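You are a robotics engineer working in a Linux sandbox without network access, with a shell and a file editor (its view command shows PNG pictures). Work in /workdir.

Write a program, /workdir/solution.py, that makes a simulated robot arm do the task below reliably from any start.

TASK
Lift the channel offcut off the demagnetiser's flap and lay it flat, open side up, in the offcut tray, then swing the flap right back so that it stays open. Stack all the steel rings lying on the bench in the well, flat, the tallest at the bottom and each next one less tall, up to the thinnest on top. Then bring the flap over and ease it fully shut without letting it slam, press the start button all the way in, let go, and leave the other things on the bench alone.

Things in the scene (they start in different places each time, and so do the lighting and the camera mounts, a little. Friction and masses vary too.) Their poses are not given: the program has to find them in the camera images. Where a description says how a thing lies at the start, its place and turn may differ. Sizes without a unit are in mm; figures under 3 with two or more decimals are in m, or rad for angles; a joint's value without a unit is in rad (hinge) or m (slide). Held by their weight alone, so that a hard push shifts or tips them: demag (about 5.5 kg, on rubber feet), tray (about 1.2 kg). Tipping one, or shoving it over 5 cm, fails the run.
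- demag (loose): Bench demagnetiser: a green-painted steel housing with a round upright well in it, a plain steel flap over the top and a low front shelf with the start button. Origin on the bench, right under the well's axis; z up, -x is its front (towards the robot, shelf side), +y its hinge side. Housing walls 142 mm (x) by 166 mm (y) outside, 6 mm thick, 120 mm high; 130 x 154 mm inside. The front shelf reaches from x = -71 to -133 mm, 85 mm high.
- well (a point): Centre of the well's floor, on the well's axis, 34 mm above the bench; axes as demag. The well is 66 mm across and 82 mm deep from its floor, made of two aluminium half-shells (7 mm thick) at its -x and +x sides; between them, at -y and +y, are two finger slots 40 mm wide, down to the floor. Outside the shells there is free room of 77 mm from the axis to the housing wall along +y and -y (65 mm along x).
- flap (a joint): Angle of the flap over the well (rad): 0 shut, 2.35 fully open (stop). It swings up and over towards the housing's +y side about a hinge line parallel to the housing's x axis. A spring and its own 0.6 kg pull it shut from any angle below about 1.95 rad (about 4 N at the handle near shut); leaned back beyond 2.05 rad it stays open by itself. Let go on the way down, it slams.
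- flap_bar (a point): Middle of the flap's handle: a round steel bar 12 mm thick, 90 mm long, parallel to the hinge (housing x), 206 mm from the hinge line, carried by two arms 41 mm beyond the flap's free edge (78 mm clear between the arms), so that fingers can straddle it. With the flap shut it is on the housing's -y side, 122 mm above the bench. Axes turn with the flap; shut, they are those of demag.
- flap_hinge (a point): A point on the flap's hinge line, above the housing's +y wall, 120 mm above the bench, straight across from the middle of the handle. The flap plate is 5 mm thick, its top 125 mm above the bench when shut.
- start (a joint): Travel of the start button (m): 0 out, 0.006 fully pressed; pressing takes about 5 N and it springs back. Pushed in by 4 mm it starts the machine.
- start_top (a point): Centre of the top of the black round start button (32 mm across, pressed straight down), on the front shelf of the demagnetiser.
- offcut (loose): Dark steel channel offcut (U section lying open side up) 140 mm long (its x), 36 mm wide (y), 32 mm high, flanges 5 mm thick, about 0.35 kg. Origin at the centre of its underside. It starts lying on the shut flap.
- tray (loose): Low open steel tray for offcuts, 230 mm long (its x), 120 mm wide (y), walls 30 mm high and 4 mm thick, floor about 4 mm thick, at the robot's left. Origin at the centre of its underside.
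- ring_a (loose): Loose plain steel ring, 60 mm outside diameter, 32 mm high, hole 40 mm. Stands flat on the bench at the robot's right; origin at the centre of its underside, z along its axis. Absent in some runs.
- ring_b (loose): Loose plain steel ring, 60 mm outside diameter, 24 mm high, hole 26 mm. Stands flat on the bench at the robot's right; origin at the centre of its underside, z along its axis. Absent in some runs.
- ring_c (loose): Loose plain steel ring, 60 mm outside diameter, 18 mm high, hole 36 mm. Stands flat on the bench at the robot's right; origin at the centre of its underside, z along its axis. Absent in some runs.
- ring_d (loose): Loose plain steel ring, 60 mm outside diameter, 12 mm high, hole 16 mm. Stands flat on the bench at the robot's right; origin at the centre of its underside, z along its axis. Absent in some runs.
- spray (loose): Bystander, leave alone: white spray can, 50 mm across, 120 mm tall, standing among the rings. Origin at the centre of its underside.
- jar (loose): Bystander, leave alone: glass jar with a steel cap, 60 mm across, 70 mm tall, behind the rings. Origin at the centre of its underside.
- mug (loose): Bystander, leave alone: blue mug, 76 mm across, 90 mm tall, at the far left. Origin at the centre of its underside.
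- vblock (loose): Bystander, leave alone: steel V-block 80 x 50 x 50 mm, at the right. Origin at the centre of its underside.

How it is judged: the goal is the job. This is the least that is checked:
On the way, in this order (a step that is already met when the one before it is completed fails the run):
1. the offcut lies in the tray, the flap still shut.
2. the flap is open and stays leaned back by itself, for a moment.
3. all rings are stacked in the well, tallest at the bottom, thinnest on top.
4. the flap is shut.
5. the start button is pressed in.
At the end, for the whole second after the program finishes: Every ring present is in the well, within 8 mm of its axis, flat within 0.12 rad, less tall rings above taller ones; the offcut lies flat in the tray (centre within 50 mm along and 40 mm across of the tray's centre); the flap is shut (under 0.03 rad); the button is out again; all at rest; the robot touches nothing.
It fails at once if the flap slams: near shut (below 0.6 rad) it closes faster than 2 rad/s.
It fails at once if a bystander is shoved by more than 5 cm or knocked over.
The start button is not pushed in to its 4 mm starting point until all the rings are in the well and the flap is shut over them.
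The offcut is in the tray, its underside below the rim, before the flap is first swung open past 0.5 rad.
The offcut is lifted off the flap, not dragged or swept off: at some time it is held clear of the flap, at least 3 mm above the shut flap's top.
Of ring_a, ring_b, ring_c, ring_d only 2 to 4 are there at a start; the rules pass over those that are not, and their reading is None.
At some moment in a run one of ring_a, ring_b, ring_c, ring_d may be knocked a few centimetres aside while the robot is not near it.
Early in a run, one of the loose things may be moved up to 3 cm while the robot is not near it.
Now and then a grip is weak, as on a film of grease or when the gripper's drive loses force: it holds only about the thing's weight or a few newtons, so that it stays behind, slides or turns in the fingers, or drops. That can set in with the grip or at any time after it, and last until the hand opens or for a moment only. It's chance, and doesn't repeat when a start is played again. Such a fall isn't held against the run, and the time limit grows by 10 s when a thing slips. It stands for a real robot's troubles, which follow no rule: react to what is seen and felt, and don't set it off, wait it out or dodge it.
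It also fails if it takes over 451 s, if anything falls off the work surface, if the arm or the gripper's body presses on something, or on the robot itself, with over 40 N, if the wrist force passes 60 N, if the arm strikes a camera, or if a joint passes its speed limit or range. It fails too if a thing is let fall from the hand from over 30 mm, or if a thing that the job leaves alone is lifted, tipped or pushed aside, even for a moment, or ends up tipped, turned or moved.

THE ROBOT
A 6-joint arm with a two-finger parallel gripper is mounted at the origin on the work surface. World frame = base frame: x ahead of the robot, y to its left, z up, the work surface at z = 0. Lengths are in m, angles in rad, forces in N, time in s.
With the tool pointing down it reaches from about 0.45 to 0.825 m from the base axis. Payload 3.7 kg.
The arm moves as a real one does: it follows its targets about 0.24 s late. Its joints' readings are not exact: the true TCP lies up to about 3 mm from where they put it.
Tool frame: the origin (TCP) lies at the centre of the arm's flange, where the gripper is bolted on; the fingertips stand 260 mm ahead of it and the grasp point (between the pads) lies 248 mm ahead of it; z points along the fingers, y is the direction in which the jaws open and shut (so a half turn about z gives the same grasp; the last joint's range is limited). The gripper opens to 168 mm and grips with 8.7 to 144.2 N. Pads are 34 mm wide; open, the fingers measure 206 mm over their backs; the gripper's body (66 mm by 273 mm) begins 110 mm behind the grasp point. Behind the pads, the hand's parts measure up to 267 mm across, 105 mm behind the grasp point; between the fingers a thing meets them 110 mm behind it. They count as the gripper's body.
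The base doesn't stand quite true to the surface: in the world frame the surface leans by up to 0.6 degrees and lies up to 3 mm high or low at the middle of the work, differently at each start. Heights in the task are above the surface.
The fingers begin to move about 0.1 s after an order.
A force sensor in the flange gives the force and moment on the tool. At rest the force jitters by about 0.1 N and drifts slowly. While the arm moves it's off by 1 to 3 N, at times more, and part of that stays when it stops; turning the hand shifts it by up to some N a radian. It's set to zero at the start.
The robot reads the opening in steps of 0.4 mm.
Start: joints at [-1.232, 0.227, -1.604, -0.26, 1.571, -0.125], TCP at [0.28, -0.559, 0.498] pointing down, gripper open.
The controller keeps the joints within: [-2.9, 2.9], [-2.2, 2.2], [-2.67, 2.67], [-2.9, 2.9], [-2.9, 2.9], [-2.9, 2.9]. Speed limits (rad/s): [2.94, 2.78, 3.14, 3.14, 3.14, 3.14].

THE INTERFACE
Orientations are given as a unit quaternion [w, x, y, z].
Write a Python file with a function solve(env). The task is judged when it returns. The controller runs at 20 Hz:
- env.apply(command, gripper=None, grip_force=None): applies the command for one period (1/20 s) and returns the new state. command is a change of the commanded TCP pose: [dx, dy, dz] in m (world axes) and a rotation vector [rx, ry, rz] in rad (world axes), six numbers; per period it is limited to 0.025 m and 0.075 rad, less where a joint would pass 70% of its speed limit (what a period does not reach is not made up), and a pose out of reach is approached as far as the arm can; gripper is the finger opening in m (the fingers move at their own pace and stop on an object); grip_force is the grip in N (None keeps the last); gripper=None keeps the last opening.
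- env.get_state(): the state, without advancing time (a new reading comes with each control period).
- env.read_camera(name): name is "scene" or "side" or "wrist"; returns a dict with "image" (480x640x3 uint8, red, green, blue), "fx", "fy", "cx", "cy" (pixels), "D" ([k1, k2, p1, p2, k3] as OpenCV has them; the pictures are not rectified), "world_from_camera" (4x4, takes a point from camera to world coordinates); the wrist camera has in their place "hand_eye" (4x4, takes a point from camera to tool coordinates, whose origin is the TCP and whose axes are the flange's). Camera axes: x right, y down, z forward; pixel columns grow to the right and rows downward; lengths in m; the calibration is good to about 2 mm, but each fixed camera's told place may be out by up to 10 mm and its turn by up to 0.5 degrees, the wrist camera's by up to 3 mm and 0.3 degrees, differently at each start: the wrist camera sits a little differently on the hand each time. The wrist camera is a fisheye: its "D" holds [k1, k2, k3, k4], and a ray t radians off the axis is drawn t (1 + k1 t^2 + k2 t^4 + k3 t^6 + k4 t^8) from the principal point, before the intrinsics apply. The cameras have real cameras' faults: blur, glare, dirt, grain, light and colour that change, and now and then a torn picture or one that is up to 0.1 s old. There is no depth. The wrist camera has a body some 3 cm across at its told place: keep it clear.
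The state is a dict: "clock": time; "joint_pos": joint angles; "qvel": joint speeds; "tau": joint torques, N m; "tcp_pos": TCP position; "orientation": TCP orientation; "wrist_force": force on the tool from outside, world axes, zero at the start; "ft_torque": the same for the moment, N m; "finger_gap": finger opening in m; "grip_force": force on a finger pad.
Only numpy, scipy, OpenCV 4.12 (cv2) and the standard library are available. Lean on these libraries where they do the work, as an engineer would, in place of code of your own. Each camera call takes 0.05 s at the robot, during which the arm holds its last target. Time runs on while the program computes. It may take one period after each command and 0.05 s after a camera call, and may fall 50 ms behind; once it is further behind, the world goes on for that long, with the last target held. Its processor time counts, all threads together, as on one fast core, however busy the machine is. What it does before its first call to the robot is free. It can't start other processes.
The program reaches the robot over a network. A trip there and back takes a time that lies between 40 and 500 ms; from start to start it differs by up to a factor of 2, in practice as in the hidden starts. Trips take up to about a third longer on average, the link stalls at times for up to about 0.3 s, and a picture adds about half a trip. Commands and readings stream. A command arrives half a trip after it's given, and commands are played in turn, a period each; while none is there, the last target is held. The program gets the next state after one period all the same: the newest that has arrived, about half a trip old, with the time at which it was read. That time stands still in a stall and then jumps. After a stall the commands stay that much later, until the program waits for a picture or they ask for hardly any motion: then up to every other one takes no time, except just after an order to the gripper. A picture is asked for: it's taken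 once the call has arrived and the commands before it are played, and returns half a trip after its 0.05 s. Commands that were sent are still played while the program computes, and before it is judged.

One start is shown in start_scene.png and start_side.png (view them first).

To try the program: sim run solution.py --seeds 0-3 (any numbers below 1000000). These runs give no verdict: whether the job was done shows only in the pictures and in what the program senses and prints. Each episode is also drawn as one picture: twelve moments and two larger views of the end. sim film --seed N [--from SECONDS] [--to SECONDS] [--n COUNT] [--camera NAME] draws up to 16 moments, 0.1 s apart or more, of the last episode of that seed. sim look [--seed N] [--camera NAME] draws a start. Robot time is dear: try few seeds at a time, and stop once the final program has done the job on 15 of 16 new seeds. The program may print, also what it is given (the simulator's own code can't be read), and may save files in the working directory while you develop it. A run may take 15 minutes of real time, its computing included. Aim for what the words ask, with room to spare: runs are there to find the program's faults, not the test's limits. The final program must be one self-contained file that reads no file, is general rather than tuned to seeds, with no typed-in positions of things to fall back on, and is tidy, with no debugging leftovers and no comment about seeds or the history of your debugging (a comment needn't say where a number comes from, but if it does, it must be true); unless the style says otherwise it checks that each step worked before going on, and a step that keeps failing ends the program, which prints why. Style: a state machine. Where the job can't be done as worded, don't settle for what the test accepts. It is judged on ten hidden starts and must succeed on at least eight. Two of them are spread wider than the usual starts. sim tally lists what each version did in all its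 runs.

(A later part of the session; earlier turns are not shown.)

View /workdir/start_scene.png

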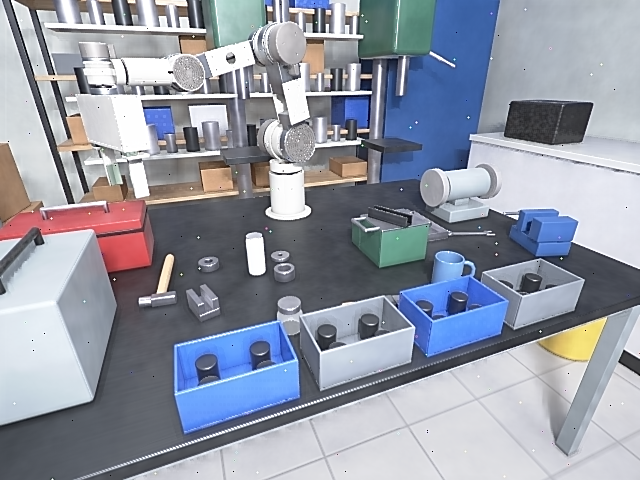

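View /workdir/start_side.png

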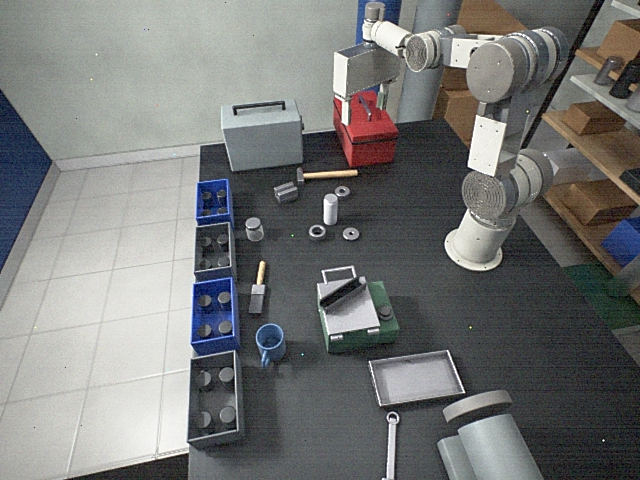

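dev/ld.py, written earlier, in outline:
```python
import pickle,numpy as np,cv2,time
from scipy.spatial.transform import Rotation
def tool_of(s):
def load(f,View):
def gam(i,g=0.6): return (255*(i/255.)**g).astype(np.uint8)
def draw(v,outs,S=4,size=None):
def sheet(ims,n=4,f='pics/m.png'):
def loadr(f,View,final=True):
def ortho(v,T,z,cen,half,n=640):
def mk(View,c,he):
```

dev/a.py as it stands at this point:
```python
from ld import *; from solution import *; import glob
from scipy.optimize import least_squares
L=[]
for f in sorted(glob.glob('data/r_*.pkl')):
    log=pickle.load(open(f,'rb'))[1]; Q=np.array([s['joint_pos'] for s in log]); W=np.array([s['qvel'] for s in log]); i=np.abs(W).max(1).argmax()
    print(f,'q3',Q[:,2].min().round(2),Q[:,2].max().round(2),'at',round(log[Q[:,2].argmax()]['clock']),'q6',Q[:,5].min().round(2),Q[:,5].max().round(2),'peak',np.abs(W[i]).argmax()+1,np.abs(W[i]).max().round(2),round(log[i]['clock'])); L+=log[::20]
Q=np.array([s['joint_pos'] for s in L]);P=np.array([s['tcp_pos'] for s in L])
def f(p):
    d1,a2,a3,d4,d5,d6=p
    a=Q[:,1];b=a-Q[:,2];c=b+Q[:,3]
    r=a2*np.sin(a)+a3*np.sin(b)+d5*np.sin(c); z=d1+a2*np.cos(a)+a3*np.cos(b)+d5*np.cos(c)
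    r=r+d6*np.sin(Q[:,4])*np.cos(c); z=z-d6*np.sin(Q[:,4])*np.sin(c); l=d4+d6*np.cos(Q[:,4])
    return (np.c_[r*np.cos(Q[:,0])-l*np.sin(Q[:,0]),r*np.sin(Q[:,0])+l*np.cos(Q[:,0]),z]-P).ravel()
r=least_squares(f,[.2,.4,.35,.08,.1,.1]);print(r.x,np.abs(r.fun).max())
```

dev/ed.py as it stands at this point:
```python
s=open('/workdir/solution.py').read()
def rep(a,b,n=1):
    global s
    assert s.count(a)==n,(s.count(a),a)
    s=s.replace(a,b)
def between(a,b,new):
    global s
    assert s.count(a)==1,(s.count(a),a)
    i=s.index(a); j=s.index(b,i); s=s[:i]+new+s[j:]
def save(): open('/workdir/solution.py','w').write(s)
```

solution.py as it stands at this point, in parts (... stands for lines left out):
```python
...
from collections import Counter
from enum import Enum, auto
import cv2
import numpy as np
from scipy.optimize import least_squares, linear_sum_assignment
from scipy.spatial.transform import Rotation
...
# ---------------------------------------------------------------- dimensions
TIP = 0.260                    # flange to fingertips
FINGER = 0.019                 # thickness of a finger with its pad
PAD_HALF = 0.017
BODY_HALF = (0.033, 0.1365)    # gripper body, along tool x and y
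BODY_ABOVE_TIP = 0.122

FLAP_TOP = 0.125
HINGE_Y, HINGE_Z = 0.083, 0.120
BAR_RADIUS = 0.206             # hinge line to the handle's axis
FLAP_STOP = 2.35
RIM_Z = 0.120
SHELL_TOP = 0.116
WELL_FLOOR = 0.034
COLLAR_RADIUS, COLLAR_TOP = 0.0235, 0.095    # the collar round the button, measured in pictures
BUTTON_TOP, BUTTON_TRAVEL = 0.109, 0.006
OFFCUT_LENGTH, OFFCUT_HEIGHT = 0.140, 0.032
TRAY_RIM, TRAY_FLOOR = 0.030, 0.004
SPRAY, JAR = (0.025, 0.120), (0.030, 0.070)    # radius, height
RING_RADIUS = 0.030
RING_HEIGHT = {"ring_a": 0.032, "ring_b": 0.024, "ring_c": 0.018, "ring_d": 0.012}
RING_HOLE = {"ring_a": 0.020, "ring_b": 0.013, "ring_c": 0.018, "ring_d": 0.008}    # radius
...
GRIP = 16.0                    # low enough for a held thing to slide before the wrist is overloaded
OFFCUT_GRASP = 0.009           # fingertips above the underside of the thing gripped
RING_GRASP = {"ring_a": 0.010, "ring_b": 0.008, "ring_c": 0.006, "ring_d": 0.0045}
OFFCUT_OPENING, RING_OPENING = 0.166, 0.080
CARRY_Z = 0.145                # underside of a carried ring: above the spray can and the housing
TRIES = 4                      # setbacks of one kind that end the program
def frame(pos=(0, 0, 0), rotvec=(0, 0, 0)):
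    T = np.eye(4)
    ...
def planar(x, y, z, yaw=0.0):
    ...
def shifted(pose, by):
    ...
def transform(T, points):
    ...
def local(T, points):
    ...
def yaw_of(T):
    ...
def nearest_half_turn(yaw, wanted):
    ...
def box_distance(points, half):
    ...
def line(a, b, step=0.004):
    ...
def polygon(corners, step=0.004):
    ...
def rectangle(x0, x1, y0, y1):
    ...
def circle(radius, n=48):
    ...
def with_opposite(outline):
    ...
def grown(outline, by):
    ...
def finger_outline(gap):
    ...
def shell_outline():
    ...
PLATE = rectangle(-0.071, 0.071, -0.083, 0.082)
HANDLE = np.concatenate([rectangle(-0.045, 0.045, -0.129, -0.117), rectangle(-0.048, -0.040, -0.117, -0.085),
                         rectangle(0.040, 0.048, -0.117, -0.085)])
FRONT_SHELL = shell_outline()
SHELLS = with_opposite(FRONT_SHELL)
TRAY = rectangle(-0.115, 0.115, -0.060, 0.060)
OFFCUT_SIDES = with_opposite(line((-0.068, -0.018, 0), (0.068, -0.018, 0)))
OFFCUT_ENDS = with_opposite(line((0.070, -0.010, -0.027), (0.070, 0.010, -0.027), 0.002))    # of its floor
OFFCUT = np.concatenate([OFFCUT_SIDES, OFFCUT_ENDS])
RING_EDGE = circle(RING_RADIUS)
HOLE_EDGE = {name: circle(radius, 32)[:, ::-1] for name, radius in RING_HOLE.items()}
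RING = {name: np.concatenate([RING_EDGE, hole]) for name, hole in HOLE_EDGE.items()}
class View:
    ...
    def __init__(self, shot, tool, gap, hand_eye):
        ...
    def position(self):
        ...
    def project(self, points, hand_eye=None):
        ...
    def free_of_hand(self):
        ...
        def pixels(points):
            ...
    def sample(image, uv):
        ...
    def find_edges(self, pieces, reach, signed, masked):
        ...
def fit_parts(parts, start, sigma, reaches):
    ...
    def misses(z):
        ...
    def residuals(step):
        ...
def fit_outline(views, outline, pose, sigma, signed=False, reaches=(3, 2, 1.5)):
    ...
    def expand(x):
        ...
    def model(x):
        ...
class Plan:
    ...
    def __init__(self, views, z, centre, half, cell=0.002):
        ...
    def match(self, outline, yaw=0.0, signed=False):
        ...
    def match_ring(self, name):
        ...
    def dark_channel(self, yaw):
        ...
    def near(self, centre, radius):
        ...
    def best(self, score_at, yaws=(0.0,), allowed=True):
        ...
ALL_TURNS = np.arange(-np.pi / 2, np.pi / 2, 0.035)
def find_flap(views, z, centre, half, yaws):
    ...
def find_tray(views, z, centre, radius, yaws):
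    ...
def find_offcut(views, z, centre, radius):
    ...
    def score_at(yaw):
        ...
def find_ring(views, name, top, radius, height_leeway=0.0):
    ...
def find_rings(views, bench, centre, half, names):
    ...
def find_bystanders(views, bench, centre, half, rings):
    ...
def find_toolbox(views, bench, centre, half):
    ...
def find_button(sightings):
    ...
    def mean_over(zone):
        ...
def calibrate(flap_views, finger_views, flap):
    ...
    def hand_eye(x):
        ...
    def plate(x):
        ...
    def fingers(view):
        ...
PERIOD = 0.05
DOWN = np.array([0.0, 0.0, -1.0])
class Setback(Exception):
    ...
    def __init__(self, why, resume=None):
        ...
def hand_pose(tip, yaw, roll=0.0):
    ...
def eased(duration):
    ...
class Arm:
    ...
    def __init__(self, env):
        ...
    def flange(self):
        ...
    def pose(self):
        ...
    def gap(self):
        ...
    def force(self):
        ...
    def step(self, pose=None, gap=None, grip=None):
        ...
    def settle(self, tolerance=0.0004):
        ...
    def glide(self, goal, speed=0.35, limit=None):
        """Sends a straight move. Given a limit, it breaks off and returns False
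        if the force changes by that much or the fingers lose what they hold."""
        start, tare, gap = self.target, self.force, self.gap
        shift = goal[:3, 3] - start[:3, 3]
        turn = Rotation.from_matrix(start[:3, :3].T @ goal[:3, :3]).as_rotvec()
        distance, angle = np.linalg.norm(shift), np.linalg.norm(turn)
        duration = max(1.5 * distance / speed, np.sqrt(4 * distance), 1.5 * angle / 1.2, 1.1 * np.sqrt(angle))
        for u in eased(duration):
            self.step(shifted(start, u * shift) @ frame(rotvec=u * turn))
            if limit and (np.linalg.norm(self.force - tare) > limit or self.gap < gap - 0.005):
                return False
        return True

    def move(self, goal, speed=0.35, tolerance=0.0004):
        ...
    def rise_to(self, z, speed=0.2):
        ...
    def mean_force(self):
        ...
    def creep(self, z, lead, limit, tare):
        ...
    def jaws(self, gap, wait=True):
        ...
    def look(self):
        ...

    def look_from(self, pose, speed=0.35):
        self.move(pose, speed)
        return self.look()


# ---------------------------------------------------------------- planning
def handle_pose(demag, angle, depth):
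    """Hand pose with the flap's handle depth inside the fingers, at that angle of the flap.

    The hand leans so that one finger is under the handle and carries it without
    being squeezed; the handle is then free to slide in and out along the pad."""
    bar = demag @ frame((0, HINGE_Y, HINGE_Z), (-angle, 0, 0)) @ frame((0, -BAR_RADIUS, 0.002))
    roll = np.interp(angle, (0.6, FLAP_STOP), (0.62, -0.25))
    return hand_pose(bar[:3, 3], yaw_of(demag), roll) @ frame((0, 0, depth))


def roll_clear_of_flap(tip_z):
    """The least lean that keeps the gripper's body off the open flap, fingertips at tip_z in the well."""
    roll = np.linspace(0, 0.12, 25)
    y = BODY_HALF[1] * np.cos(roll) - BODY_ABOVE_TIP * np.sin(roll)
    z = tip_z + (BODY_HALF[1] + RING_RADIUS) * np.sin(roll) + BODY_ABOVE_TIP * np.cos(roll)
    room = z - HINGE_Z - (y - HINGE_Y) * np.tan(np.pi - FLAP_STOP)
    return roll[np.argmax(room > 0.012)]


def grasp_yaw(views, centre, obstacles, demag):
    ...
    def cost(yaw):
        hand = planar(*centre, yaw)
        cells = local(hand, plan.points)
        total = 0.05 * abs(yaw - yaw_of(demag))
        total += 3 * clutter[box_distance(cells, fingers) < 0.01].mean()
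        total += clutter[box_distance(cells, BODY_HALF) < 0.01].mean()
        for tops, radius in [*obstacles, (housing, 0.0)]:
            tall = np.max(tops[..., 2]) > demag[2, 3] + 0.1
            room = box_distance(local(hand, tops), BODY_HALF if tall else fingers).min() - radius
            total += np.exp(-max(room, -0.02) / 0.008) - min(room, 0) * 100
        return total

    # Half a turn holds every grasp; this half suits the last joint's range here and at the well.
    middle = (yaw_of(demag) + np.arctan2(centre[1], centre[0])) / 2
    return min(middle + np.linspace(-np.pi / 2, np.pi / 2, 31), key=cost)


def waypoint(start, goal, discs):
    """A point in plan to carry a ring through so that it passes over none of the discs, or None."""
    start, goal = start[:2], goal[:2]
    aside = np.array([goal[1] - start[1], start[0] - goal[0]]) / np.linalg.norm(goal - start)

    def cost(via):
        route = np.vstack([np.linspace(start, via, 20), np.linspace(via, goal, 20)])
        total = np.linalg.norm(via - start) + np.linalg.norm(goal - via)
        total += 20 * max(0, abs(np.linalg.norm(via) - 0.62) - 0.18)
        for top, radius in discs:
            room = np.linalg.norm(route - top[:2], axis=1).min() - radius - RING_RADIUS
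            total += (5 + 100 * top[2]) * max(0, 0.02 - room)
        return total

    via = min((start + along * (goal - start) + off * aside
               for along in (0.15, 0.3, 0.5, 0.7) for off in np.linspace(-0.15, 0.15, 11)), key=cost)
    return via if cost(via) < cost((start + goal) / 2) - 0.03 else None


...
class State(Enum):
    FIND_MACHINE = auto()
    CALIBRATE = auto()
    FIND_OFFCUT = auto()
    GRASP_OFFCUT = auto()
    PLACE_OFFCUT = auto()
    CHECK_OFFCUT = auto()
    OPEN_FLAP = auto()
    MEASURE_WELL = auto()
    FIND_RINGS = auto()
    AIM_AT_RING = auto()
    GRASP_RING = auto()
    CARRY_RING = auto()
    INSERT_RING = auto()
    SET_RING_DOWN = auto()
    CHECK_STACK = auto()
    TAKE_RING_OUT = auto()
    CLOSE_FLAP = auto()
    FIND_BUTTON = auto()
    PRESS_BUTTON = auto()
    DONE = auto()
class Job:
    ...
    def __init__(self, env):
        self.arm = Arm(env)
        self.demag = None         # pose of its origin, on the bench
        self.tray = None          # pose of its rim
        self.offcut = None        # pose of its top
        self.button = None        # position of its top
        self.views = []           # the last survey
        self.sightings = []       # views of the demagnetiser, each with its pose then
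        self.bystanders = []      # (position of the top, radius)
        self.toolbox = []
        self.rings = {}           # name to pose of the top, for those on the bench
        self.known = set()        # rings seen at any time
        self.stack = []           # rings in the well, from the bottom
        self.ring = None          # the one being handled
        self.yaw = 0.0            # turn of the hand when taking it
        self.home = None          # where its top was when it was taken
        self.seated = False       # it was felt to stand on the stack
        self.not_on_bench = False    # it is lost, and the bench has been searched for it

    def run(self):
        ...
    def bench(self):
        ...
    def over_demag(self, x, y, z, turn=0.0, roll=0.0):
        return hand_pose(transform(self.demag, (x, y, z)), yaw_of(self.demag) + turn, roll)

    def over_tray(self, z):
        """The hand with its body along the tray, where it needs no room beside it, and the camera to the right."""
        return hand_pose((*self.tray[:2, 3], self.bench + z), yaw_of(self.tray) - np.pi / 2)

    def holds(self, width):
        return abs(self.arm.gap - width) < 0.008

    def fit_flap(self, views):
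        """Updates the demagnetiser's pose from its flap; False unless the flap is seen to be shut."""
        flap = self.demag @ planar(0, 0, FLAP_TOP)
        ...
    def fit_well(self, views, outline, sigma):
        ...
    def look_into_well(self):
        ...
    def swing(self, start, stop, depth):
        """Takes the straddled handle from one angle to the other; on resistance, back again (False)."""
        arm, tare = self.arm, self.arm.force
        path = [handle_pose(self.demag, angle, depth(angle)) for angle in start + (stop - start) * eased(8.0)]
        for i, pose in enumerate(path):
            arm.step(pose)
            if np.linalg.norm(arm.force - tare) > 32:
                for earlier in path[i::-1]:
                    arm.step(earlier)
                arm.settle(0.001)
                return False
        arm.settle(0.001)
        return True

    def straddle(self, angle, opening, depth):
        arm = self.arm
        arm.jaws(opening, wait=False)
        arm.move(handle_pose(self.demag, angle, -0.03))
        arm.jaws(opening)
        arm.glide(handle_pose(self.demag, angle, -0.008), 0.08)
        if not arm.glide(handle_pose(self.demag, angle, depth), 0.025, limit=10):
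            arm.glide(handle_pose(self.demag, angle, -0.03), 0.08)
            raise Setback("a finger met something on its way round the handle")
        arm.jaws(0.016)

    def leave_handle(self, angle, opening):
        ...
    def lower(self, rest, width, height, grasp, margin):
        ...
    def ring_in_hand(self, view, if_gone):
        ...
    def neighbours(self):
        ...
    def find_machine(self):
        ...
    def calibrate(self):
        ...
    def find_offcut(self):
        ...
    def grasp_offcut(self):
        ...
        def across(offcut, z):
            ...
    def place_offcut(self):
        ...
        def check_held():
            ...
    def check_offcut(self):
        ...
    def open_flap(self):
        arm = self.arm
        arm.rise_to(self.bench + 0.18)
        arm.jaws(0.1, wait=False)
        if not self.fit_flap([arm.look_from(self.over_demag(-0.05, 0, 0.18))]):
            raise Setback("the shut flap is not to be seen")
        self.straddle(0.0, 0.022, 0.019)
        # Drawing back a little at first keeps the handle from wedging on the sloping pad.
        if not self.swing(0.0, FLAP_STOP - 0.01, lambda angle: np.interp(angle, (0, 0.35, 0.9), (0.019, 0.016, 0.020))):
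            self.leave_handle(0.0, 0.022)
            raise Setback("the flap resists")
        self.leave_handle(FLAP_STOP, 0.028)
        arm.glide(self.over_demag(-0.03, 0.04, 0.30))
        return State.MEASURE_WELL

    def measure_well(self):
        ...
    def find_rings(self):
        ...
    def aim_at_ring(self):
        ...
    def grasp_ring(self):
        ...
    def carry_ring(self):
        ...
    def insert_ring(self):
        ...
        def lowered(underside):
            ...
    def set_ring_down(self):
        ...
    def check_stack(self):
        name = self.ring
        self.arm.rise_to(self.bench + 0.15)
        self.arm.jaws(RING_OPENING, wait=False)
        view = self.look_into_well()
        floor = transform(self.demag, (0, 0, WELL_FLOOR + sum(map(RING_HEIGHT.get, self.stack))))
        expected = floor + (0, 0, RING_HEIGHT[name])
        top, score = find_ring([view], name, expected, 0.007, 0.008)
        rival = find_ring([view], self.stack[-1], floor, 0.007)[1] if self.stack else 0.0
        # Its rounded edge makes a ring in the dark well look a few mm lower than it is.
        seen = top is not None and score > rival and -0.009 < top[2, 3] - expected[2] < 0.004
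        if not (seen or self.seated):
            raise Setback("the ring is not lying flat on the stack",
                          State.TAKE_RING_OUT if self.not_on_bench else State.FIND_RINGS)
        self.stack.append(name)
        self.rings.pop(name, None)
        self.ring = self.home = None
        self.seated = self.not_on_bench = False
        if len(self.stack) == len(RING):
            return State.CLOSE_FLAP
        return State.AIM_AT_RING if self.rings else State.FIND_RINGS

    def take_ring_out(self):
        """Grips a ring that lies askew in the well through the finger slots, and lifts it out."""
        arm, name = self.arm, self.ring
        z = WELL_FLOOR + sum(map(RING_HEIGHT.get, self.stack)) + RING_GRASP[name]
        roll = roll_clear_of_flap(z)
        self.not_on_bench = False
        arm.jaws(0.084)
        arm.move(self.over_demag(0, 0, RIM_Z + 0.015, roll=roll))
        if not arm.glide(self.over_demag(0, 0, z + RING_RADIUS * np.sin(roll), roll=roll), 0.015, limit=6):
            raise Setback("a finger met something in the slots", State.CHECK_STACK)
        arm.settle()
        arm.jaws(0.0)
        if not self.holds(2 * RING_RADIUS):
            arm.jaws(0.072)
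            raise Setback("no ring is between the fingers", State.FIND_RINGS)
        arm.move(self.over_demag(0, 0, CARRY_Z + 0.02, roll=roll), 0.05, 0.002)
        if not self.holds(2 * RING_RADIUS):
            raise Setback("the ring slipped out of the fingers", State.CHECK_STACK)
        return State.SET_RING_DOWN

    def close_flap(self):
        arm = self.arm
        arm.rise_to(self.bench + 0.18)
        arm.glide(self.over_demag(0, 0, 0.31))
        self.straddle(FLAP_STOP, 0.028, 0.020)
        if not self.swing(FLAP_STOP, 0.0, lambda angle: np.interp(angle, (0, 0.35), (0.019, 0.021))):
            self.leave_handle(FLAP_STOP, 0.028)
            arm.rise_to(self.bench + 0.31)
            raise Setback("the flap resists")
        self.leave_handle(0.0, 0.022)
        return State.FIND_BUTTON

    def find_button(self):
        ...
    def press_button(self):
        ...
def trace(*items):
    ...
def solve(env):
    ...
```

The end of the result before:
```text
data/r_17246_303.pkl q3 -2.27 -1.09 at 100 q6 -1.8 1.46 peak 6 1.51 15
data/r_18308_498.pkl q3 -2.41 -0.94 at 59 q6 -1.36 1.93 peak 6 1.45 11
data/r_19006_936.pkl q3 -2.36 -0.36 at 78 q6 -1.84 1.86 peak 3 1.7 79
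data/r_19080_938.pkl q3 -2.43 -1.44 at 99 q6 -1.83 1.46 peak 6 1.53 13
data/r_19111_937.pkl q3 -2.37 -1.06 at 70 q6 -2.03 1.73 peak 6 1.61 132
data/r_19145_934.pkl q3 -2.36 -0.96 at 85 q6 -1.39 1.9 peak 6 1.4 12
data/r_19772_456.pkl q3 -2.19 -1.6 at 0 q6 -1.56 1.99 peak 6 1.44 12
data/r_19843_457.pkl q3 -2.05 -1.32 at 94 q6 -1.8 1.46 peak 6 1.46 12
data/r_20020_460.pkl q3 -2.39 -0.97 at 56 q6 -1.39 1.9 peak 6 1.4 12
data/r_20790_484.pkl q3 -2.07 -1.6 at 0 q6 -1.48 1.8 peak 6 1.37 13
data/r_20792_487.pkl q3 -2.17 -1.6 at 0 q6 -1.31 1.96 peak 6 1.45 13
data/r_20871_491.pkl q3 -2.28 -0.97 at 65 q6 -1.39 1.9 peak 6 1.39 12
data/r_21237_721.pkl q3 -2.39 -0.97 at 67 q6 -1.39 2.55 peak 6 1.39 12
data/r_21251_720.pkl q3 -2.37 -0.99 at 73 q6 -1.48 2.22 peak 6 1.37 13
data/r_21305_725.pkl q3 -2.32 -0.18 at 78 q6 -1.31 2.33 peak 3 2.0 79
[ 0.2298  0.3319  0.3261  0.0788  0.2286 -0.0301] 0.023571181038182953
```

```bash
cd /workdir; cat > dev/a.py <<'E'
from ld import *; from solution import *; import glob
from scipy.optimize import least_squares
L=[]
for f in sorted(glob.glob('data/r_*.pkl')): L+=pickle.load(open(f,'rb'))[1][::20]
Q=np.array([s['joint_pos'] for s in L]);P=np.array([s['tcp_pos'] for s in L]); Z=np.array([tool_of(s)[:3,2] for s in L])
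def f(p):
    d1,a2,a3,d4,d5,d6=p
    a=Q[:,1];b=a-Q[:,2];c=b+Q[:,3]
    r=a2*np.sin(a)+a3*np.sin(b)+d5*np.sin(c); z=d1+a2*np.cos(a)+a3*np.cos(b)+d5*np.cos(c)
    return (np.c_[r*np.cos(Q[:,0])-d4*np.sin(Q[:,0]),r*np.sin(Q[:,0])+d4*np.cos(Q[:,0]),z]+d6*Z-P).ravel()
r=least_squares(f,[.2,.4,.35,.08,.1,.1]);print(r.x,np.abs(r.fun).max())
d1,a2,a3,d4,d5,d6=r.x
def stretch(p,z):
    w=p-d6*z; q1=np.arctan2(w[1],w[0])-np.arcsin(d4/np.hypot(*w[:2])); n=np.array([-np.sin(q1),np.cos(q1),0])
    a=np.cross(z,n); a/=np.linalg.norm(a)
    return np.linalg.norm(w-d5*a-d4*n-(0,0,d1))
e=[stretch(p,z)-np.sqrt(a2*a2+a3*a3+2*a2*a3*np.cos(q[2])) for p,z,q in zip(P,Z,Q)];print(np.abs(e).max())
E
python3 dev/a.py
```

```text
[0.3096 0.3346 0.3257 0.078  0.2302 0.0535] 4.440892098500626e-16
3.885780586188048e-16
```

```bash
cd /workdir; cat > dev/e5.py <<'E'
from ed import *
rep('''FLAP_TOP = 0.125
''','''SHOULDER_Z, ARM_OFFSET = 0.3096, 0.078     # the arm's links, fitted to its joint and TCP readings
WRIST_LINK, FLANGE_LINK = 0.2302, 0.0535
EASY_STRETCH = 0.61            # shoulder to wrist; the elbow is straight at 0.66

FLAP_TOP = 0.125
''')
between("def handle_pose(","def roll_clear_of_flap",'''def stretch(pose):
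    """Distance from the shoulder to the wrist with the fingertips at pose."""
    last_joint = transform(pose, (0, 0, -TIP - FLANGE_LINK))
    base = np.arctan2(last_joint[1], last_joint[0]) - np.arcsin(ARM_OFFSET / np.hypot(*last_joint[:2]))
    sideways = np.array([-np.sin(base), np.cos(base), 0.0])
    link = np.cross(pose[:3, 2], sideways)
    wrist = last_joint - WRIST_LINK * link / np.linalg.norm(link) - ARM_OFFSET * sideways
    return np.linalg.norm(wrist - (0, 0, SHOULDER_Z))


def handle_pose(demag, pitch, angle, depth):
    """Hand pose with the flap's handle depth inside the fingers, at that angle of the flap.

    The hand leans so that one finger is under the handle and carries it without
    squeezing it: the handle can slide along the pad, and the stiff arm does not fight
    the hinge. As the flap rises, the hand also tips back towards the robot by pitch."""
    bar = demag @ frame((0, HINGE_Y, HINGE_Z), (-angle, 0, 0)) @ frame((0, -BAR_RADIUS, 0.002))
    roll = np.interp(angle, (0.6, FLAP_STOP), (0.62, -0.25))
    pitch = np.interp(angle, (0.5, 1.6), (0.0, pitch))
    return hand_pose(bar[:3, 3], yaw_of(demag), roll) @ frame(rotvec=(0, pitch, 0)) @ frame((0, 0, depth))


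def pitch_within_reach(demag):
    """The least pitch with which the arm reaches the handle easily all the way over."""
    for pitch in np.linspace(0, 0.6, 13):
        if all(stretch(handle_pose(demag, pitch, angle, -0.035)) < EASY_STRETCH for angle in (1.6, 2.0, FLAP_STOP)):
            break
    return pitch


''')
ed_s=__import__('ed')
n=ed_s.s.count("handle_pose(self.demag, angle,"); rep("handle_pose(self.demag, angle,","self.at_handle(angle,",n)
rep('''    def holds(self''','''    def at_handle(self, angle, depth):
        return handle_pose(self.demag, self.pitch, angle, depth)

    def holds(self''')
rep("        self.tray = None          # pose of its rim\n","        self.pitch = 0.0          # of the hand at the open flap's handle\n        self.tray = None          # pose of its rim\n")
rep("        self.straddle(0.0, 0.022, 0.019)\n","        self.pitch = pitch_within_reach(self.demag)\n        trace('pitch', self.pitch)\n        self.straddle(0.0, 0.022, 0.019)\n")
rep("        arm.glide(self.over_demag(-0.03, 0.04, 0.30))\n","        arm.glide(self.over_demag(-0.04, 0.04, 0.31))\n")
rep("        arm.glide(self.over_demag(0, 0, 0.31))\n","        arm.glide(self.over_demag(-0.04, 0, 0.31))\n")
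between("        total = 0.05 * abs(yaw","def waypoint(",'''        total = 0.05 * abs(yaw - yaw_of(demag))
        total += 3 * clutter[box_distance(cells, fingers) < 0.01].mean()
        total += clutter[box_distance(cells, BODY_HALF) < 0.01].mean()
        for tops, radius in [*obstacles, (housing, 0.0)]:
            tops = local(hand, tops)
            tall = np.max(tops[..., 2]) > 0.06
            room = box_distance(tops, BODY_HALF if tall else fingers).min() - radius
            total += np.exp(-max(room, -0.02) / 0.008) - min(room, 0) * 100
            if tall and box_distance(tops - (0.03, 0, 0), (0.03, 0.03)).min() < radius:
                total += 0.4    # it would hide the ring from the camera
        return total

    last_joint_zero = np.arctan2(centre[1], centre[0]) - np.arcsin(ARM_OFFSET / np.hypot(*centre[:2]))
    return min((yaw for yaw in np.arange(-2.3, 2.0, 0.1) if abs(yaw - last_joint_zero) < 2.55), key=cost)


''')
rep('''        start, tare, gap = self.target, self.force, self.gap
''','''        if abs(yaw_of(goal) - yaw_of(self.target)) > 3.0:    # the short way round is past the last joint's range
            self.glide(hand_pose(self.target[:3, 3], (yaw_of(goal) + yaw_of(self.target)) / 2))
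        start, tare, gap = self.target, self.force, self.gap
''')
between("        rival = find_ring","        # Its rounded",'''        below, score_below = find_ring([view], self.stack[-1], floor, 0.007) if self.stack else (None, 0.0)
        uncovered = below is not None and score_below > score
''')
rep("top is not None and score > rival and","top is not None and not uncovered and")
rep('''            raise Setback("no ring is between the fingers", State.FIND_RINGS)''','''            raise Setback("the ring is not in the well, or stands on its edge there", State.FIND_RINGS)''')
save()
E
python3 dev/e5.py && cat > dev/a.py <<'E'
from ld import *; from solution import *; import solution as S
for r,az,yaw in ((.5,.05,.2),(.62,.3,-.3),(.68,.35,-.3),(.68,.05,-.3),(.73,.4,-.45),(.75,.1,0),(.46,.05,.4)):
    D=planar(r*np.cos(az),r*np.sin(az),0,yaw); p=pitch_within_reach(D)
    st=[stretch(handle_pose(D,p,a,d)) for a in np.linspace(0,2.35,30) for d in(.02,-.035)]
    print(r,az,yaw,'pitch',round(p,2),np.round([min(st),max(st),stretch(hand_pose(transform(D,(-.04,.04,.31)),yaw)),stretch(hand_pose(transform(D,(-.105,.03,.103)),yaw))],3))
S.trace=lambda *a:None
for f in ['19111_937','19145_934','21251_720','21305_725']:
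    V=loadr(f'data/r_{f}.pkl',View); sv=[v for v in V if abs(v.tool[2,3]-.48)<.002][:3]
    flap=find_flap(V[2:5],.126,V[3].tool[:3,3],.25,yaw_of(V[3].tool)+np.linspace(-.1,.1,7)); D=flap@planar(0,0,-.126)
    reg=(0,(.52,-.25),(.34,.45)); R=find_rings(sv,*reg,list(RING)); B=find_bystanders(sv,*reg,R); tb=find_toolbox(sv,*reg)
    for n,T in R.items():
        t=time.time(); y=grasp_yaw(sv,T[:3,3],B+tb+[(U[:3,3],.03) for m,U in R.items() if m!=n],D)
        print(f,n,T[:2,3].round(2),'yaw %.1f'%y,'spray',local(planar(*T[:3,3],y),B[0][0])[:2].round(3),'%.2fs'%(time.time()-t))
E
python3 dev/a.py; sed -n '/^class Job/,$p' solution.py
```

```text
0.5 0.05 0.2 pitch 0.0 [0.398 0.509 0.383 0.187]
0.62 0.3 -0.3 pitch 0.35 [0.285 0.597 0.491 0.338]
0.68 0.35 -0.3 pitch 0.55 [0.321 0.607 0.54  0.4  ]
0.68 0.05 -0.3 pitch 0.25 [0.418 0.607 0.527 0.375]
0.73 0.4 -0.45 pitch 0.6 [0.304 0.699 0.592 0.468]
0.75 0.1 0 pitch 0.2 [0.535 0.609 0.574 0.428]
0.46 0.05 0.4 pitch 0.0 [0.331 0.528 0.358 0.155]
19111_937 ring_b [ 0.43 -0.41] yaw 1.2 spray [ 0.158 -0.023] 0.12s
19111_937 ring_a [ 0.61 -0.38] yaw -0.9 spray [-0.142 -0.014] 0.13s
19111_937 ring_d [ 0.68 -0.24] yaw 0.2 spray [-0.17  -0.006] 0.12s
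19145_934 ring_a [ 0.66 -0.13] yaw 0.4 spray [-0.132 -0.005] 0.12s
19145_934 ring_b [ 0.63 -0.3 ] yaw -1.5 spray [-0.12  -0.073] 0.12s
19145_934 ring_d [ 0.52 -0.09] yaw -0.9 spray [ 0.088 -0.036] 0.12s
19145_934 ring_c [ 0.48 -0.23] yaw -2.3 spray [-0.081  0.018] 0.12s
21251_720 ring_b [ 0.49 -0.33] yaw 0.0 spray [0.132 0.049] 0.12s
21251_720 ring_c [ 0.41 -0.22] yaw -0.3 spray [ 0.221 -0.004] 0.12s
21251_720 ring_a [ 0.57 -0.24] yaw -0.7 spray [0.064 0.003] 0.12s
21305_725 ring_b [ 0.43 -0.44] yaw -1.7 spray [-0.142 -0.005] 0.11s
21305_725 ring_c [ 0.62 -0.35] yaw -0.2 spray [-0.177  0.013] 0.12s
21305_725 ring_d [ 0.56 -0.24] yaw -1.7 spray [ 0.075 -0.104] 0.12s
21305_725 ring_a [ 0.54 -0.19] yaw -1.3 spray [ 0.09  -0.118] 0.12s
class Job:
    """Each state is the method of its name, which returns the next state or raises Setback."""

    def __init__(self, env):
        self.arm = Arm(env)
        self.demag = None         # pose of its origin, on the bench
        self.pitch = 0.0          # of the hand at the open flap's handle
        self.tray = None          # pose of its rim
        self.offcut = None        # pose of its top
        self.button = None        # position of its top
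        self.views = []           # the last survey
        self.sightings = []       # views of the demagnetiser, each with its pose then
        self.bystanders = []      # (position of the top, radius)
        self.toolbox = []
        self.rings = {}           # name to pose of the top, for those on the bench
        self.known = set()        # rings seen at any time
        self.stack = []           # rings in the well, from the bottom
        self.ring = None          # the one being handled
        self.yaw = 0.0            # turn of the hand when taking it
        self.home = None          # where its top was when it was taken
        self.seated = False       # it was felt to stand on the stack
        self.not_on_bench = False    # it is lost, and the bench has been searched for it

    def run(self):
        state, setbacks = State.FIND_MACHINE, Counter()
        while state is not State.DONE:
            trace(round(self.arm.state["clock"], 1), state.name)
            try:
                state = getattr(self, state.name.lower())()
            except Setback as setback:
                print(f"{state.name}: {setback}")
                kind = (state, self.ring, str(setback))
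                setbacks[kind] += 1
                if setbacks[kind] >= TRIES:
                    print(f"Stopped: {state.name} keeps failing: {setback}")
                    return
                state = setback.resume or state
        print("Done:", ", ".join(self.stack), "stacked, flap shut, start button pressed")

    # ---- shared steps
    @property
    def bench(self):
        return self.demag[2, 3]

    def over_demag(self, x, y, z, turn=0.0, roll=0.0):
        return hand_pose(transform(self.demag, (x, y, z)), yaw_of(self.demag) + turn, roll)

    def over_tray(self, z):
        """The hand with its body along the tray, where it needs no room beside it, and the camera to the right."""
        return hand_pose((*self.tray[:2, 3], self.bench + z), yaw_of(self.tray) - np.pi / 2)

    def at_handle(self, angle, depth):
        return handle_pose(self.demag, self.pitch, angle, depth)

    def holds(self, width):
        return abs(self.arm.gap - width) < 0.008

    def fit_flap(self, views):
        """Updates the demagnetiser's pose from its flap; False unless the flap is seen to be shut."""
        flap = self.demag @ planar(0, 0, FLAP_TOP)
        found = find_flap(views, flap[2, 3], flap[:3, 3], 0.2, yaw_of(flap) + np.linspace(-0.35, 0.35, 21))
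        if found is None:
            return False
        found, support = fit_outline(views, PLATE, found, (0.004, 0.004, 0.0007, 0.03, 0, 0.03))
        trace("flap", support, 1000 * local(flap, found[:3, 3]), found[2, 1])
        if support < 0.45 or abs(found[2, 1]) > 0.03:
            return False
        self.demag = planar(*found[:2, 3], found[2, 3] - FLAP_TOP, yaw_of(found))
        return True

    def fit_well(self, views, outline, sigma):
        """Updates the demagnetiser's pose from the tops of the well's shells; False if they are not seen."""
        top, support = fit_outline(views, outline, self.demag @ planar(0, 0, SHELL_TOP), sigma, True, (4, 2, 1.5))
        trace("well", support, 1000 * local(self.demag, top[:3, 3]), yaw_of(top) - yaw_of(self.demag))
        if support > 0.5:
            self.demag = top @ planar(0, 0, -SHELL_TOP)
        return support > 0.5

    def look_into_well(self):
        self.arm.rise_to(self.bench + 0.15)
        return self.arm.look_from(self.over_demag(-0.05, 0, 0.15))

    def swing(self, start, stop, depth):
        """Takes the straddled handle from one angle to the other; on resistance, back again (False)."""
        arm, tare = self.arm, self.arm.force
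        path = [self.at_handle(angle, depth(angle)) for angle in start + (stop - start) * eased(8.0)]
        for i, pose in enumerate(path):
            arm.step(pose)
            if np.linalg.norm(arm.force - tare) > 32:
                for earlier in path[i::-1]:
                    arm.step(earlier)
                arm.settle(0.001)
                return False
        arm.settle(0.001)
        return True

    def straddle(self, angle, opening, depth):
        arm = self.arm
        arm.jaws(opening, wait=False)
        arm.move(self.at_handle(angle, -0.03))
        arm.jaws(opening)
        arm.glide(self.at_handle(angle, -0.008), 0.08)
        if not arm.glide(self.at_handle(angle, depth), 0.025, limit=10):
            arm.glide(self.at_handle(angle, -0.03), 0.08)
            raise Setback("a finger met something on its way round the handle")
        arm.jaws(0.016)

    def leave_handle(self, angle, opening):
        self.arm.jaws(opening)
        self.arm.glide(self.at_handle(angle, -0.035), 0.07)

    def lower(self, rest, width, height, grasp, margin):
        """Lowers the held thing to where it stands with the hand at rest; True if it was felt to land.

        Should it slip out, the fingers would close above it and come down on it, so
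        they pass the height of its top, known to within margin, slowly."""
        arm, z, top = self.arm, rest[2, 3], height - grasp
        tare = arm.force
        free = arm.glide(shifted(rest, (0, 0, top + margin)), 0.05, limit=12)
        if free and self.holds(width):
            free = not arm.creep(z + top - margin, 0.0012, 7, tare)
        if free and self.holds(width) and top - margin > 0.008:
            free = arm.glide(shifted(rest, (0, 0, 0.004)), 0.03, limit=10)
        if free and self.holds(width):
            free = not arm.creep(z - min(0.6 * grasp - 0.0005, 0.006), 0.0015, 7, tare)
        if not free:
            arm.settle(0.001)
        trace("lowered", not free, 1000 * (arm.pose[2, 3] - z), arm.gap)
        return not free and self.holds(width)

    def ring_in_hand(self, view, if_gone):
        """Pose of the held ring's top; raises Setback if it is gone or has moved in the fingers."""
        if not self.holds(2 * RING_RADIUS):
            raise Setback("the ring slipped out of the fingers", if_gone)
        proud = RING_HEIGHT[self.ring] - RING_GRASP[self.ring]
        gripped = view.tool @ frame((0, 0, TIP - proud), (np.pi, 0, 0))
        top, support = fit_outline([view], RING[self.ring], gripped, (0.002, 0.001, 0.003, 0, 0.1, 0), True)
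        offset = local(gripped, top[:3, 3])
        lean = np.arccos(min(1.0, top[:3, 2] @ gripped[:3, 2]))
        trace("in hand", support, 1000 * offset, lean, self.arm.gap)
        if support < 0.3 or abs(offset[0]) > 0.003 or abs(offset[2]) > 0.004 or lean > 0.15:
            raise Setback("the ring has moved in the fingers", State.SET_RING_DOWN)
        return top

    def neighbours(self):
        return self.bystanders + [(top[:3, 3], RING_RADIUS) for name, top in self.rings.items() if name != self.ring]

    # ---- states
    def find_machine(self):
        self.arm.rise_to(0.23)
        self.views = [self.arm.look_from(hand_pose((x, y, 0.28), 0.0)) for x, y in ((0.48, 0.03), (0.46, 0.32))]
        flap = find_flap(self.views, FLAP_TOP, (0.62, 0.12), (0.34, 0.38), np.arange(-1.0, 1.0, 0.035))
        self.tray = find_tray(self.views, TRAY_RIM, (0.5, 0.38), 0.25, ALL_TURNS)
        if flap is None or self.tray is None:
            raise Setback("the demagnetiser or the tray is not to be seen")
        self.demag = flap @ planar(0, 0, -FLAP_TOP)
        return State.CALIBRATE

    def calibrate(self):
        views = [self.arm.look_from(self.over_demag(-0.04 * np.cos(turn), -0.04 * np.sin(turn), 0.2, turn))
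                 for turn in (np.pi / 2, 0.0, -np.pi / 2)]
        flap = find_flap(views, FLAP_TOP, self.demag[:3, 3], 0.2, yaw_of(self.demag) + np.linspace(-0.35, 0.35, 21))
        if flap is None:
            raise Setback("the flap is not where it was seen", State.FIND_MACHINE)
        hand_eye, flap, support = calibrate(views, views + self.views, flap)
        if support < 0.55 or np.linalg.norm(hand_eye[:3, 3] - self.arm.hand_eye[:3, 3]) > 0.006:
            raise Setback("the views of the flap do not agree", State.FIND_MACHINE)
        self.arm.hand_eye[:] = hand_eye
        self.demag = flap @ planar(0, 0, -FLAP_TOP)
        self.sightings = [(view, self.demag) for view in views]
        self.offcut = find_offcut(views, flap[2, 3], flap[:3, 3], 0.07)
        return State.FIND_OFFCUT if self.offcut is None else State.GRASP_OFFCUT

    def find_offcut(self):
        arm = self.arm
        arm.rise_to(self.bench + 0.2)
        arm.jaws(OFFCUT_OPENING, wait=False)
        view = arm.look_from(self.over_demag(0, 0.06, 0.2, -np.pi / 2))
        self.fit_flap([view])
        self.offcut = find_offcut([view], self.bench + FLAP_TOP, self.demag[:3, 3], 0.08)
        if self.offcut is None:
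            raise Setback("the offcut is not lying on the flap", State.CHECK_OFFCUT)
        return State.GRASP_OFFCUT

    def grasp_offcut(self):
        """Takes the offcut by its ends."""
        arm, flap = self.arm, self.bench + FLAP_TOP

        def across(offcut, z):
            return hand_pose((*offcut[:2, 3], z), nearest_half_turn(yaw_of(offcut) + np.pi / 2, -0.8))

        arm.jaws(OFFCUT_OPENING, wait=False)
        view = arm.look_from(across(self.offcut, flap + 0.055) @ frame((-0.07, 0, 0)))
        offcut = find_offcut([view], flap, self.offcut[:3, 3], 0.04)
        if offcut is None:
            raise Setback("the offcut is not where it was seen", State.FIND_OFFCUT)
        arm.move(across(offcut, flap + 0.045), tolerance=0.002)
        if not arm.glide(across(offcut, flap + OFFCUT_GRASP), 0.05, limit=10):
            raise Setback("a finger met something on its way down", State.FIND_OFFCUT)
        arm.settle()
        arm.jaws(0.0)
        if not self.holds(OFFCUT_LENGTH):
            arm.jaws(OFFCUT_OPENING)
            raise Setback("the fingers did not close on the offcut", State.FIND_OFFCUT)
        arm.move(shifted(arm.target, (0, 0, OFFCUT_HEIGHT)), 0.06, 0.001)
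        if not self.holds(OFFCUT_LENGTH):
            raise Setback("the offcut slipped out of the fingers", State.FIND_OFFCUT)
        return State.PLACE_OFFCUT

    def place_offcut(self):
        arm = self.arm
        above_rim = TRAY_RIM + OFFCUT_GRASP + 0.02

        def check_held():
            if not self.holds(OFFCUT_LENGTH):
                raise Setback("the offcut slipped out of the fingers", State.CHECK_OFFCUT)

        arm.glide(self.over_tray(arm.target[2, 3] - self.bench), 0.3)
        check_held()
        arm.glide(self.over_tray(above_rim), 0.15, limit=15)
        arm.settle()
        check_held()
        tray = find_tray([arm.look()], self.bench + TRAY_RIM, self.tray[:3, 3], 0.042,
                         yaw_of(self.tray) + np.linspace(-0.28, 0.28, 17))
        if tray is None:
            view = arm.look_from(self.over_tray(above_rim + 0.08))
            tray = find_tray([view], self.bench + TRAY_RIM, self.tray[:3, 3], 0.05, ALL_TURNS)
        if tray is None:
            raise Setback("the tray is not to be seen")
        trace("tray", 1000 * local(self.tray, tray[:3, 3]))
        self.tray = tray
        arm.glide(self.over_tray(above_rim), 0.15)
        rest = self.over_tray(TRAY_FLOOR + OFFCUT_GRASP)
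        self.lower(rest, OFFCUT_LENGTH, OFFCUT_HEIGHT, OFFCUT_GRASP, 0.0035)
        check_held()
        if arm.target[2, 3] > rest[2, 3] + 0.02:
            arm.rise_to(self.bench + above_rim)
            raise Setback("the offcut met something above the tray's floor")
        arm.jaws(OFFCUT_LENGTH + 0.012)
        return State.CHECK_OFFCUT

    def check_offcut(self):
        arm = self.arm
        arm.rise_to(self.bench + 0.23)
        arm.jaws(0.12, wait=False)
        view = arm.look_from(hand_pose((*self.tray[:2, 3], self.bench + 0.23), yaw_of(self.tray)))
        offcut = find_offcut([view], self.bench + TRAY_FLOOR, self.tray[:3, 3], 0.055)
        if offcut is None or box_distance(local(self.tray, offcut[:3, 3]), (0.045, 0.036)) > 0:
            raise Setback("the offcut is not lying flat in the tray", State.FIND_OFFCUT)
        return State.OPEN_FLAP

    def open_flap(self):
        arm = self.arm
        arm.rise_to(self.bench + 0.18)
        arm.jaws(0.1, wait=False)
        if not self.fit_flap([arm.look_from(self.over_demag(-0.05, 0, 0.18))]):
            raise Setback("the shut flap is not to be seen")
        self.pitch = pitch_within_reach(self.demag)
        trace('pitch', self.pitch)
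        self.straddle(0.0, 0.022, 0.019)
        # Drawing back a little at first keeps the handle from wedging on the sloping pad.
        if not self.swing(0.0, FLAP_STOP - 0.01, lambda angle: np.interp(angle, (0, 0.35, 0.9), (0.019, 0.016, 0.020))):
            self.leave_handle(0.0, 0.022)
            raise Setback("the flap resists")
        self.leave_handle(FLAP_STOP, 0.028)
        arm.glide(self.over_demag(-0.04, 0.04, 0.31))
        return State.MEASURE_WELL

    def measure_well(self):
        self.arm.jaws(RING_OPENING, wait=False)
        view = self.look_into_well()
        if self.fit_well([view], SHELLS, (0.004, 0.004, 0.001, 0, 0, 0.01)):
            return State.FIND_RINGS
        raise Setback("the well is not open to view", State.OPEN_FLAP if self.fit_flap([view]) else None)

    def find_rings(self):
        arm = self.arm
        arm.rise_to(self.bench + 0.15)
        arm.jaws(RING_OPENING, wait=False)
        first = min(-0.08, np.arctan2(self.demag[1, 3], self.demag[0, 3]) - 0.2)
        self.views = [arm.look_from(hand_pose((0.47 * np.cos(a), 0.47 * np.sin(a), 0.22), a))
                      for a in np.linspace(first, -0.86, 3)]
        region = (self.bench, (0.52, -0.25), (0.34, 0.45))
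        wanted = [name for name in RING if name not in self.stack]
        self.rings = find_rings(self.views, *region, wanted)
        self.known |= set(self.rings)
        missing = sorted(self.known - set(self.rings) - set(self.stack))
        self.not_on_bench = self.ring in missing and self.home is not None
        if missing:
            raise Setback(f"{missing[0]} is not to be seen on the bench",
                          State.CHECK_STACK if self.not_on_bench else None)
        if len(self.known) < 2:
            raise Setback("fewer than two rings are to be seen")
        if not self.rings:
            return State.CLOSE_FLAP
        if self.stack and max(map(RING_HEIGHT.get, self.rings)) > RING_HEIGHT[self.stack[-1]]:
            raise Setback("a ring on the bench is taller than the top one in the well")
        self.bystanders = find_bystanders(self.views, *region, self.rings)
        self.toolbox = find_toolbox(self.views, *region)
        return State.AIM_AT_RING

    def aim_at_ring(self):
        """Looks again, from above it, at the tallest ring left and those near it: one may have been knocked."""
        arm = self.arm
        self.ring = max(self.rings, key=RING_HEIGHT.get)
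        top = self.rings[self.ring][:3, 3]
        self.yaw = grasp_yaw(self.views, top, self.neighbours() + self.toolbox, self.demag)
        arm.rise_to(self.bench + 0.15)
        arm.jaws(RING_OPENING)
        view = arm.look_from(hand_pose((*top[:2], self.bench + 0.15), self.yaw))
        knocked = False
        for name, before in self.rings.items():
            if np.linalg.norm(before[:3, 3] - top) > 0.16:
                continue
            now, score = find_ring([view], name, before[:3, 3], 0.07 if name != self.ring else 0.035)
            if now is not None and score > 0.7:
                knocked |= np.linalg.norm(now[:3, 3] - before[:3, 3]) > 0.005
                self.rings[name] = now
            elif name == self.ring and (now is None or np.linalg.norm(now[:3, 3] - top) > 0.005):
                raise Setback("the ring is not where it was seen", State.FIND_RINGS)
        if knocked:
            top = self.rings[self.ring][:3, 3]
            self.yaw = grasp_yaw([*self.views, view], top, self.neighbours() + self.toolbox, self.demag)
            arm.move(hand_pose((*top[:2], self.bench + 0.15), self.yaw), tolerance=0.002)
        return State.GRASP_RING

    def grasp_ring(self):
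        arm, name, yaw = self.arm, self.ring, self.yaw
        top = self.rings[name][:3, 3]
        underside = top[2] - RING_HEIGHT[name]
        view = arm.look_from(hand_pose((*top[:2], underside + 0.055), yaw), 0.2)
        found, _ = find_ring([view], name, top, 0.008)
        if found is None:
            raise Setback("the ring is not where it was seen", State.FIND_RINGS)
        self.rings[name] = found
        top = self.home = found[:3, 3]
        grasp_z = underside + RING_GRASP[name]
        clear_z = max(grasp_z, underside + 0.0065)
        if not arm.glide(hand_pose((*top[:2], clear_z), yaw), 0.06, limit=10):
            raise Setback("a finger met something on its way down", State.FIND_RINGS)
        arm.settle()
        if grasp_z < clear_z and arm.creep(grasp_z, 0.0007, 5, arm.mean_force()):
            arm.move(shifted(arm.target, (0, 0, RING_GRASP[name])), 0.05)
        arm.jaws(0.0)
        if not self.holds(2 * RING_RADIUS):
            arm.jaws(RING_OPENING)
            raise Setback("the fingers did not close on the ring", State.FIND_RINGS)
        return State.CARRY_RING

    def carry_ring(self):
        arm = self.arm
        height = CARRY_Z + RING_GRASP[self.ring]
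        lifted = shifted(arm.target, (0, 0, self.bench + height - arm.target[2, 3]))
        self.ring_in_hand(arm.look_from(lifted, 0.15), State.AIM_AT_RING)
        via = waypoint(lifted[:3, 3], self.demag[:3, 3], self.neighbours())
        if via is not None:
            arm.glide(hand_pose((*via, lifted[2, 3]), (yaw_of(lifted) + yaw_of(self.demag)) / 2), 0.25)
        return State.INSERT_RING

    def insert_ring(self):
        arm, name = self.arm, self.ring
        grasp, floor = RING_GRASP[name], WELL_FLOOR + sum(map(RING_HEIGHT.get, self.stack))
        roll = roll_clear_of_flap(floor + grasp)
        arm.rise_to(self.bench + CARRY_Z + grasp)
        view = arm.look_from(self.over_demag(0, 0, CARRY_Z + grasp, roll=roll), 0.3)
        top = self.ring_in_hand(view, State.CHECK_STACK)
        if not self.fit_well([view], FRONT_SHELL, (0.003, 0.003, 0, 0, 0, 0)):
            raise Setback("the well is not to be seen past the ring", State.SET_RING_DOWN)
        # Ring and fingers each have 3 mm of room, so the point between their middles goes on the axis.
        tips = transform(view.tool, (0, 0, TIP))
        x, y, _ = local(self.demag, transform(top, (0, 0, -RING_HEIGHT[name] / 2))) - local(self.demag, tips)
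        tips_above_ring = grasp + RING_RADIUS * np.sin(roll)

        def lowered(underside):
            return self.over_demag(-x / 2, -y, underside + tips_above_ring, roll=roll)

        tare = arm.force
        if (not arm.glide(lowered(SHELL_TOP + 0.004), 0.06, limit=10) or
                arm.creep(lowered(SHELL_TOP - 0.006)[2, 3], 0.004, 7, tare)):
            raise Setback("the ring caught on the top of the well")
        rest = lowered(floor)
        landed = self.holds(2 * RING_RADIUS) and self.lower(
            rest, 2 * RING_RADIUS, RING_HEIGHT[name] - RING_RADIUS * np.sin(roll), grasp, 0.0015 + 0.015 * roll)
        height = arm.target[2, 3] - rest[2, 3]
        if self.holds(2 * RING_RADIUS) and height > RING_HEIGHT[name] - grasp + 0.005:
            raise Setback("the ring stuck on its way down the well")
        self.seated = landed and height < 0.005
        if self.holds(2 * RING_RADIUS):
            arm.jaws(0.072)
        arm.rise_to(self.bench + 0.15, 0.12)
        return State.CHECK_STACK

    def set_ring_down(self):
        """Puts a ring that sits badly in the fingers back where it was taken from."""
        arm, name, top = self.arm, self.ring, self.home
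        rest = hand_pose(top + (0, 0, RING_GRASP[name] - RING_HEIGHT[name]), self.yaw)
        arm.rise_to(self.bench + CARRY_Z + RING_GRASP[name])
        arm.move(hand_pose((*top[:2], arm.target[2, 3]), self.yaw), 0.25, 0.002)
        if self.holds(2 * RING_RADIUS) and arm.glide(hand_pose((*top[:2], top[2] + 0.04), self.yaw), 0.15, limit=12):
            self.lower(rest, 2 * RING_RADIUS, RING_HEIGHT[name], RING_GRASP[name], 0.002)
        if self.holds(2 * RING_RADIUS):
            arm.jaws(RING_OPENING)
        arm.rise_to(self.bench + 0.15)
        self.rings[name] = planar(*top)
        return State.AIM_AT_RING

    def check_stack(self):
        name = self.ring
        self.arm.rise_to(self.bench + 0.15)
        self.arm.jaws(RING_OPENING, wait=False)
        view = self.look_into_well()
        floor = transform(self.demag, (0, 0, WELL_FLOOR + sum(map(RING_HEIGHT.get, self.stack))))
        expected = floor + (0, 0, RING_HEIGHT[name])
        top, score = find_ring([view], name, expected, 0.007, 0.008)
        below, score_below = find_ring([view], self.stack[-1], floor, 0.007) if self.stack else (None, 0.0)
        uncovered = below is not None and score_below > score
        # Its rounded edge makes a ring in the dark well look a few mm lower than it is.
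        seen = top is not None and not uncovered and -0.009 < top[2, 3] - expected[2] < 0.004
        if not (seen or self.seated):
            raise Setback("the ring is not lying flat on the stack",
                          State.TAKE_RING_OUT if self.not_on_bench else State.FIND_RINGS)
        self.stack.append(name)
        self.rings.pop(name, None)
        self.ring = self.home = None
        self.seated = self.not_on_bench = False
        if len(self.stack) == len(RING):
            return State.CLOSE_FLAP
        return State.AIM_AT_RING if self.rings else State.FIND_RINGS

    def take_ring_out(self):
        """Grips a ring that lies askew in the well through the finger slots, and lifts it out."""
        arm, name = self.arm, self.ring
        z = WELL_FLOOR + sum(map(RING_HEIGHT.get, self.stack)) + RING_GRASP[name]
        roll = roll_clear_of_flap(z)
        self.not_on_bench = False
        arm.jaws(0.084)
        arm.move(self.over_demag(0, 0, RIM_Z + 0.015, roll=roll))
        if not arm.glide(self.over_demag(0, 0, z + RING_RADIUS * np.sin(roll), roll=roll), 0.015, limit=6):
            raise Setback("a finger met something in the slots", State.CHECK_STACK)
        arm.settle()
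        arm.jaws(0.0)
        if not self.holds(2 * RING_RADIUS):
            arm.jaws(0.072)
            raise Setback("the ring is not in the well, or stands on its edge there", State.FIND_RINGS)
        arm.move(self.over_demag(0, 0, CARRY_Z + 0.02, roll=roll), 0.05, 0.002)
        if not self.holds(2 * RING_RADIUS):
            raise Setback("the ring slipped out of the fingers", State.CHECK_STACK)
        return State.SET_RING_DOWN

    def close_flap(self):
        arm = self.arm
        arm.rise_to(self.bench + 0.18)
        arm.glide(self.over_demag(-0.04, 0, 0.31))
        self.straddle(FLAP_STOP, 0.028, 0.020)
        if not self.swing(FLAP_STOP, 0.0, lambda angle: np.interp(angle, (0, 0.35), (0.019, 0.021))):
            self.leave_handle(FLAP_STOP, 0.028)
            arm.rise_to(self.bench + 0.31)
            raise Setback("the flap resists")
        self.leave_handle(0.0, 0.022)
        return State.FIND_BUTTON

    def find_button(self):
        arm = self.arm
        arm.jaws(0.1, wait=False)
        arm.rise_to(self.bench + 0.16)
        view = arm.look_from(self.over_demag(-0.07, 0, 0.16))
        if self.fit_well([view], SHELLS, (0.004, 0.004, 0, 0, 0, 0)):
            raise Setback("the flap has stayed open", State.CLOSE_FLAP)
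        if not self.fit_flap([view]):
            raise Setback("the flap is not seen to be fully shut")
        button = find_button(self.sightings)
        if button is None:
            self.sightings = [(arm.look_from(self.over_demag(-0.07, -0.05 * side, 0.22, side * np.pi / 2)), self.demag)
                              for side in (-1, 1)]
            raise Setback("the button is not to be seen")
        self.button = transform(self.demag, button)
        return State.PRESS_BUTTON

    def press_button(self):
        arm, top = self.arm, self.button[2]
        yaw = yaw_of(self.demag)
        arm.jaws(0.0, wait=False)
        arm.glide(hand_pose((*self.button[:2], self.bench + 0.15), yaw))
        arm.jaws(0.0)
        arm.move(hand_pose((*self.button[:2], top + 0.005), yaw), 0.08)
        tare, stop = arm.mean_force(), top - BUTTON_TRAVEL
        # The button's spring needs 5 N; twice that is its end stop.
        stopped = arm.creep(stop + 0.004, 0.0015, 10, tare) or arm.creep(stop - 0.004, 0.0005, 10, tare)
        pressed = stopped and arm.pose[2, 3] < stop + 0.003
        trace("press", stopped, 1000 * (arm.pose[2, 3] - stop))
        arm.move(hand_pose((*self.button[:2], self.bench + 0.16), yaw), 0.08, 0.002)
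        if not pressed:
            raise Setback("the button's end stop was not felt", State.FIND_BUTTON)
        return State.DONE


def trace(*items):
    print("  ", *[round(float(i), 3) if isinstance(i, (float, np.floating)) else i for i in items])


def solve(env):
    Job(env).run()
```

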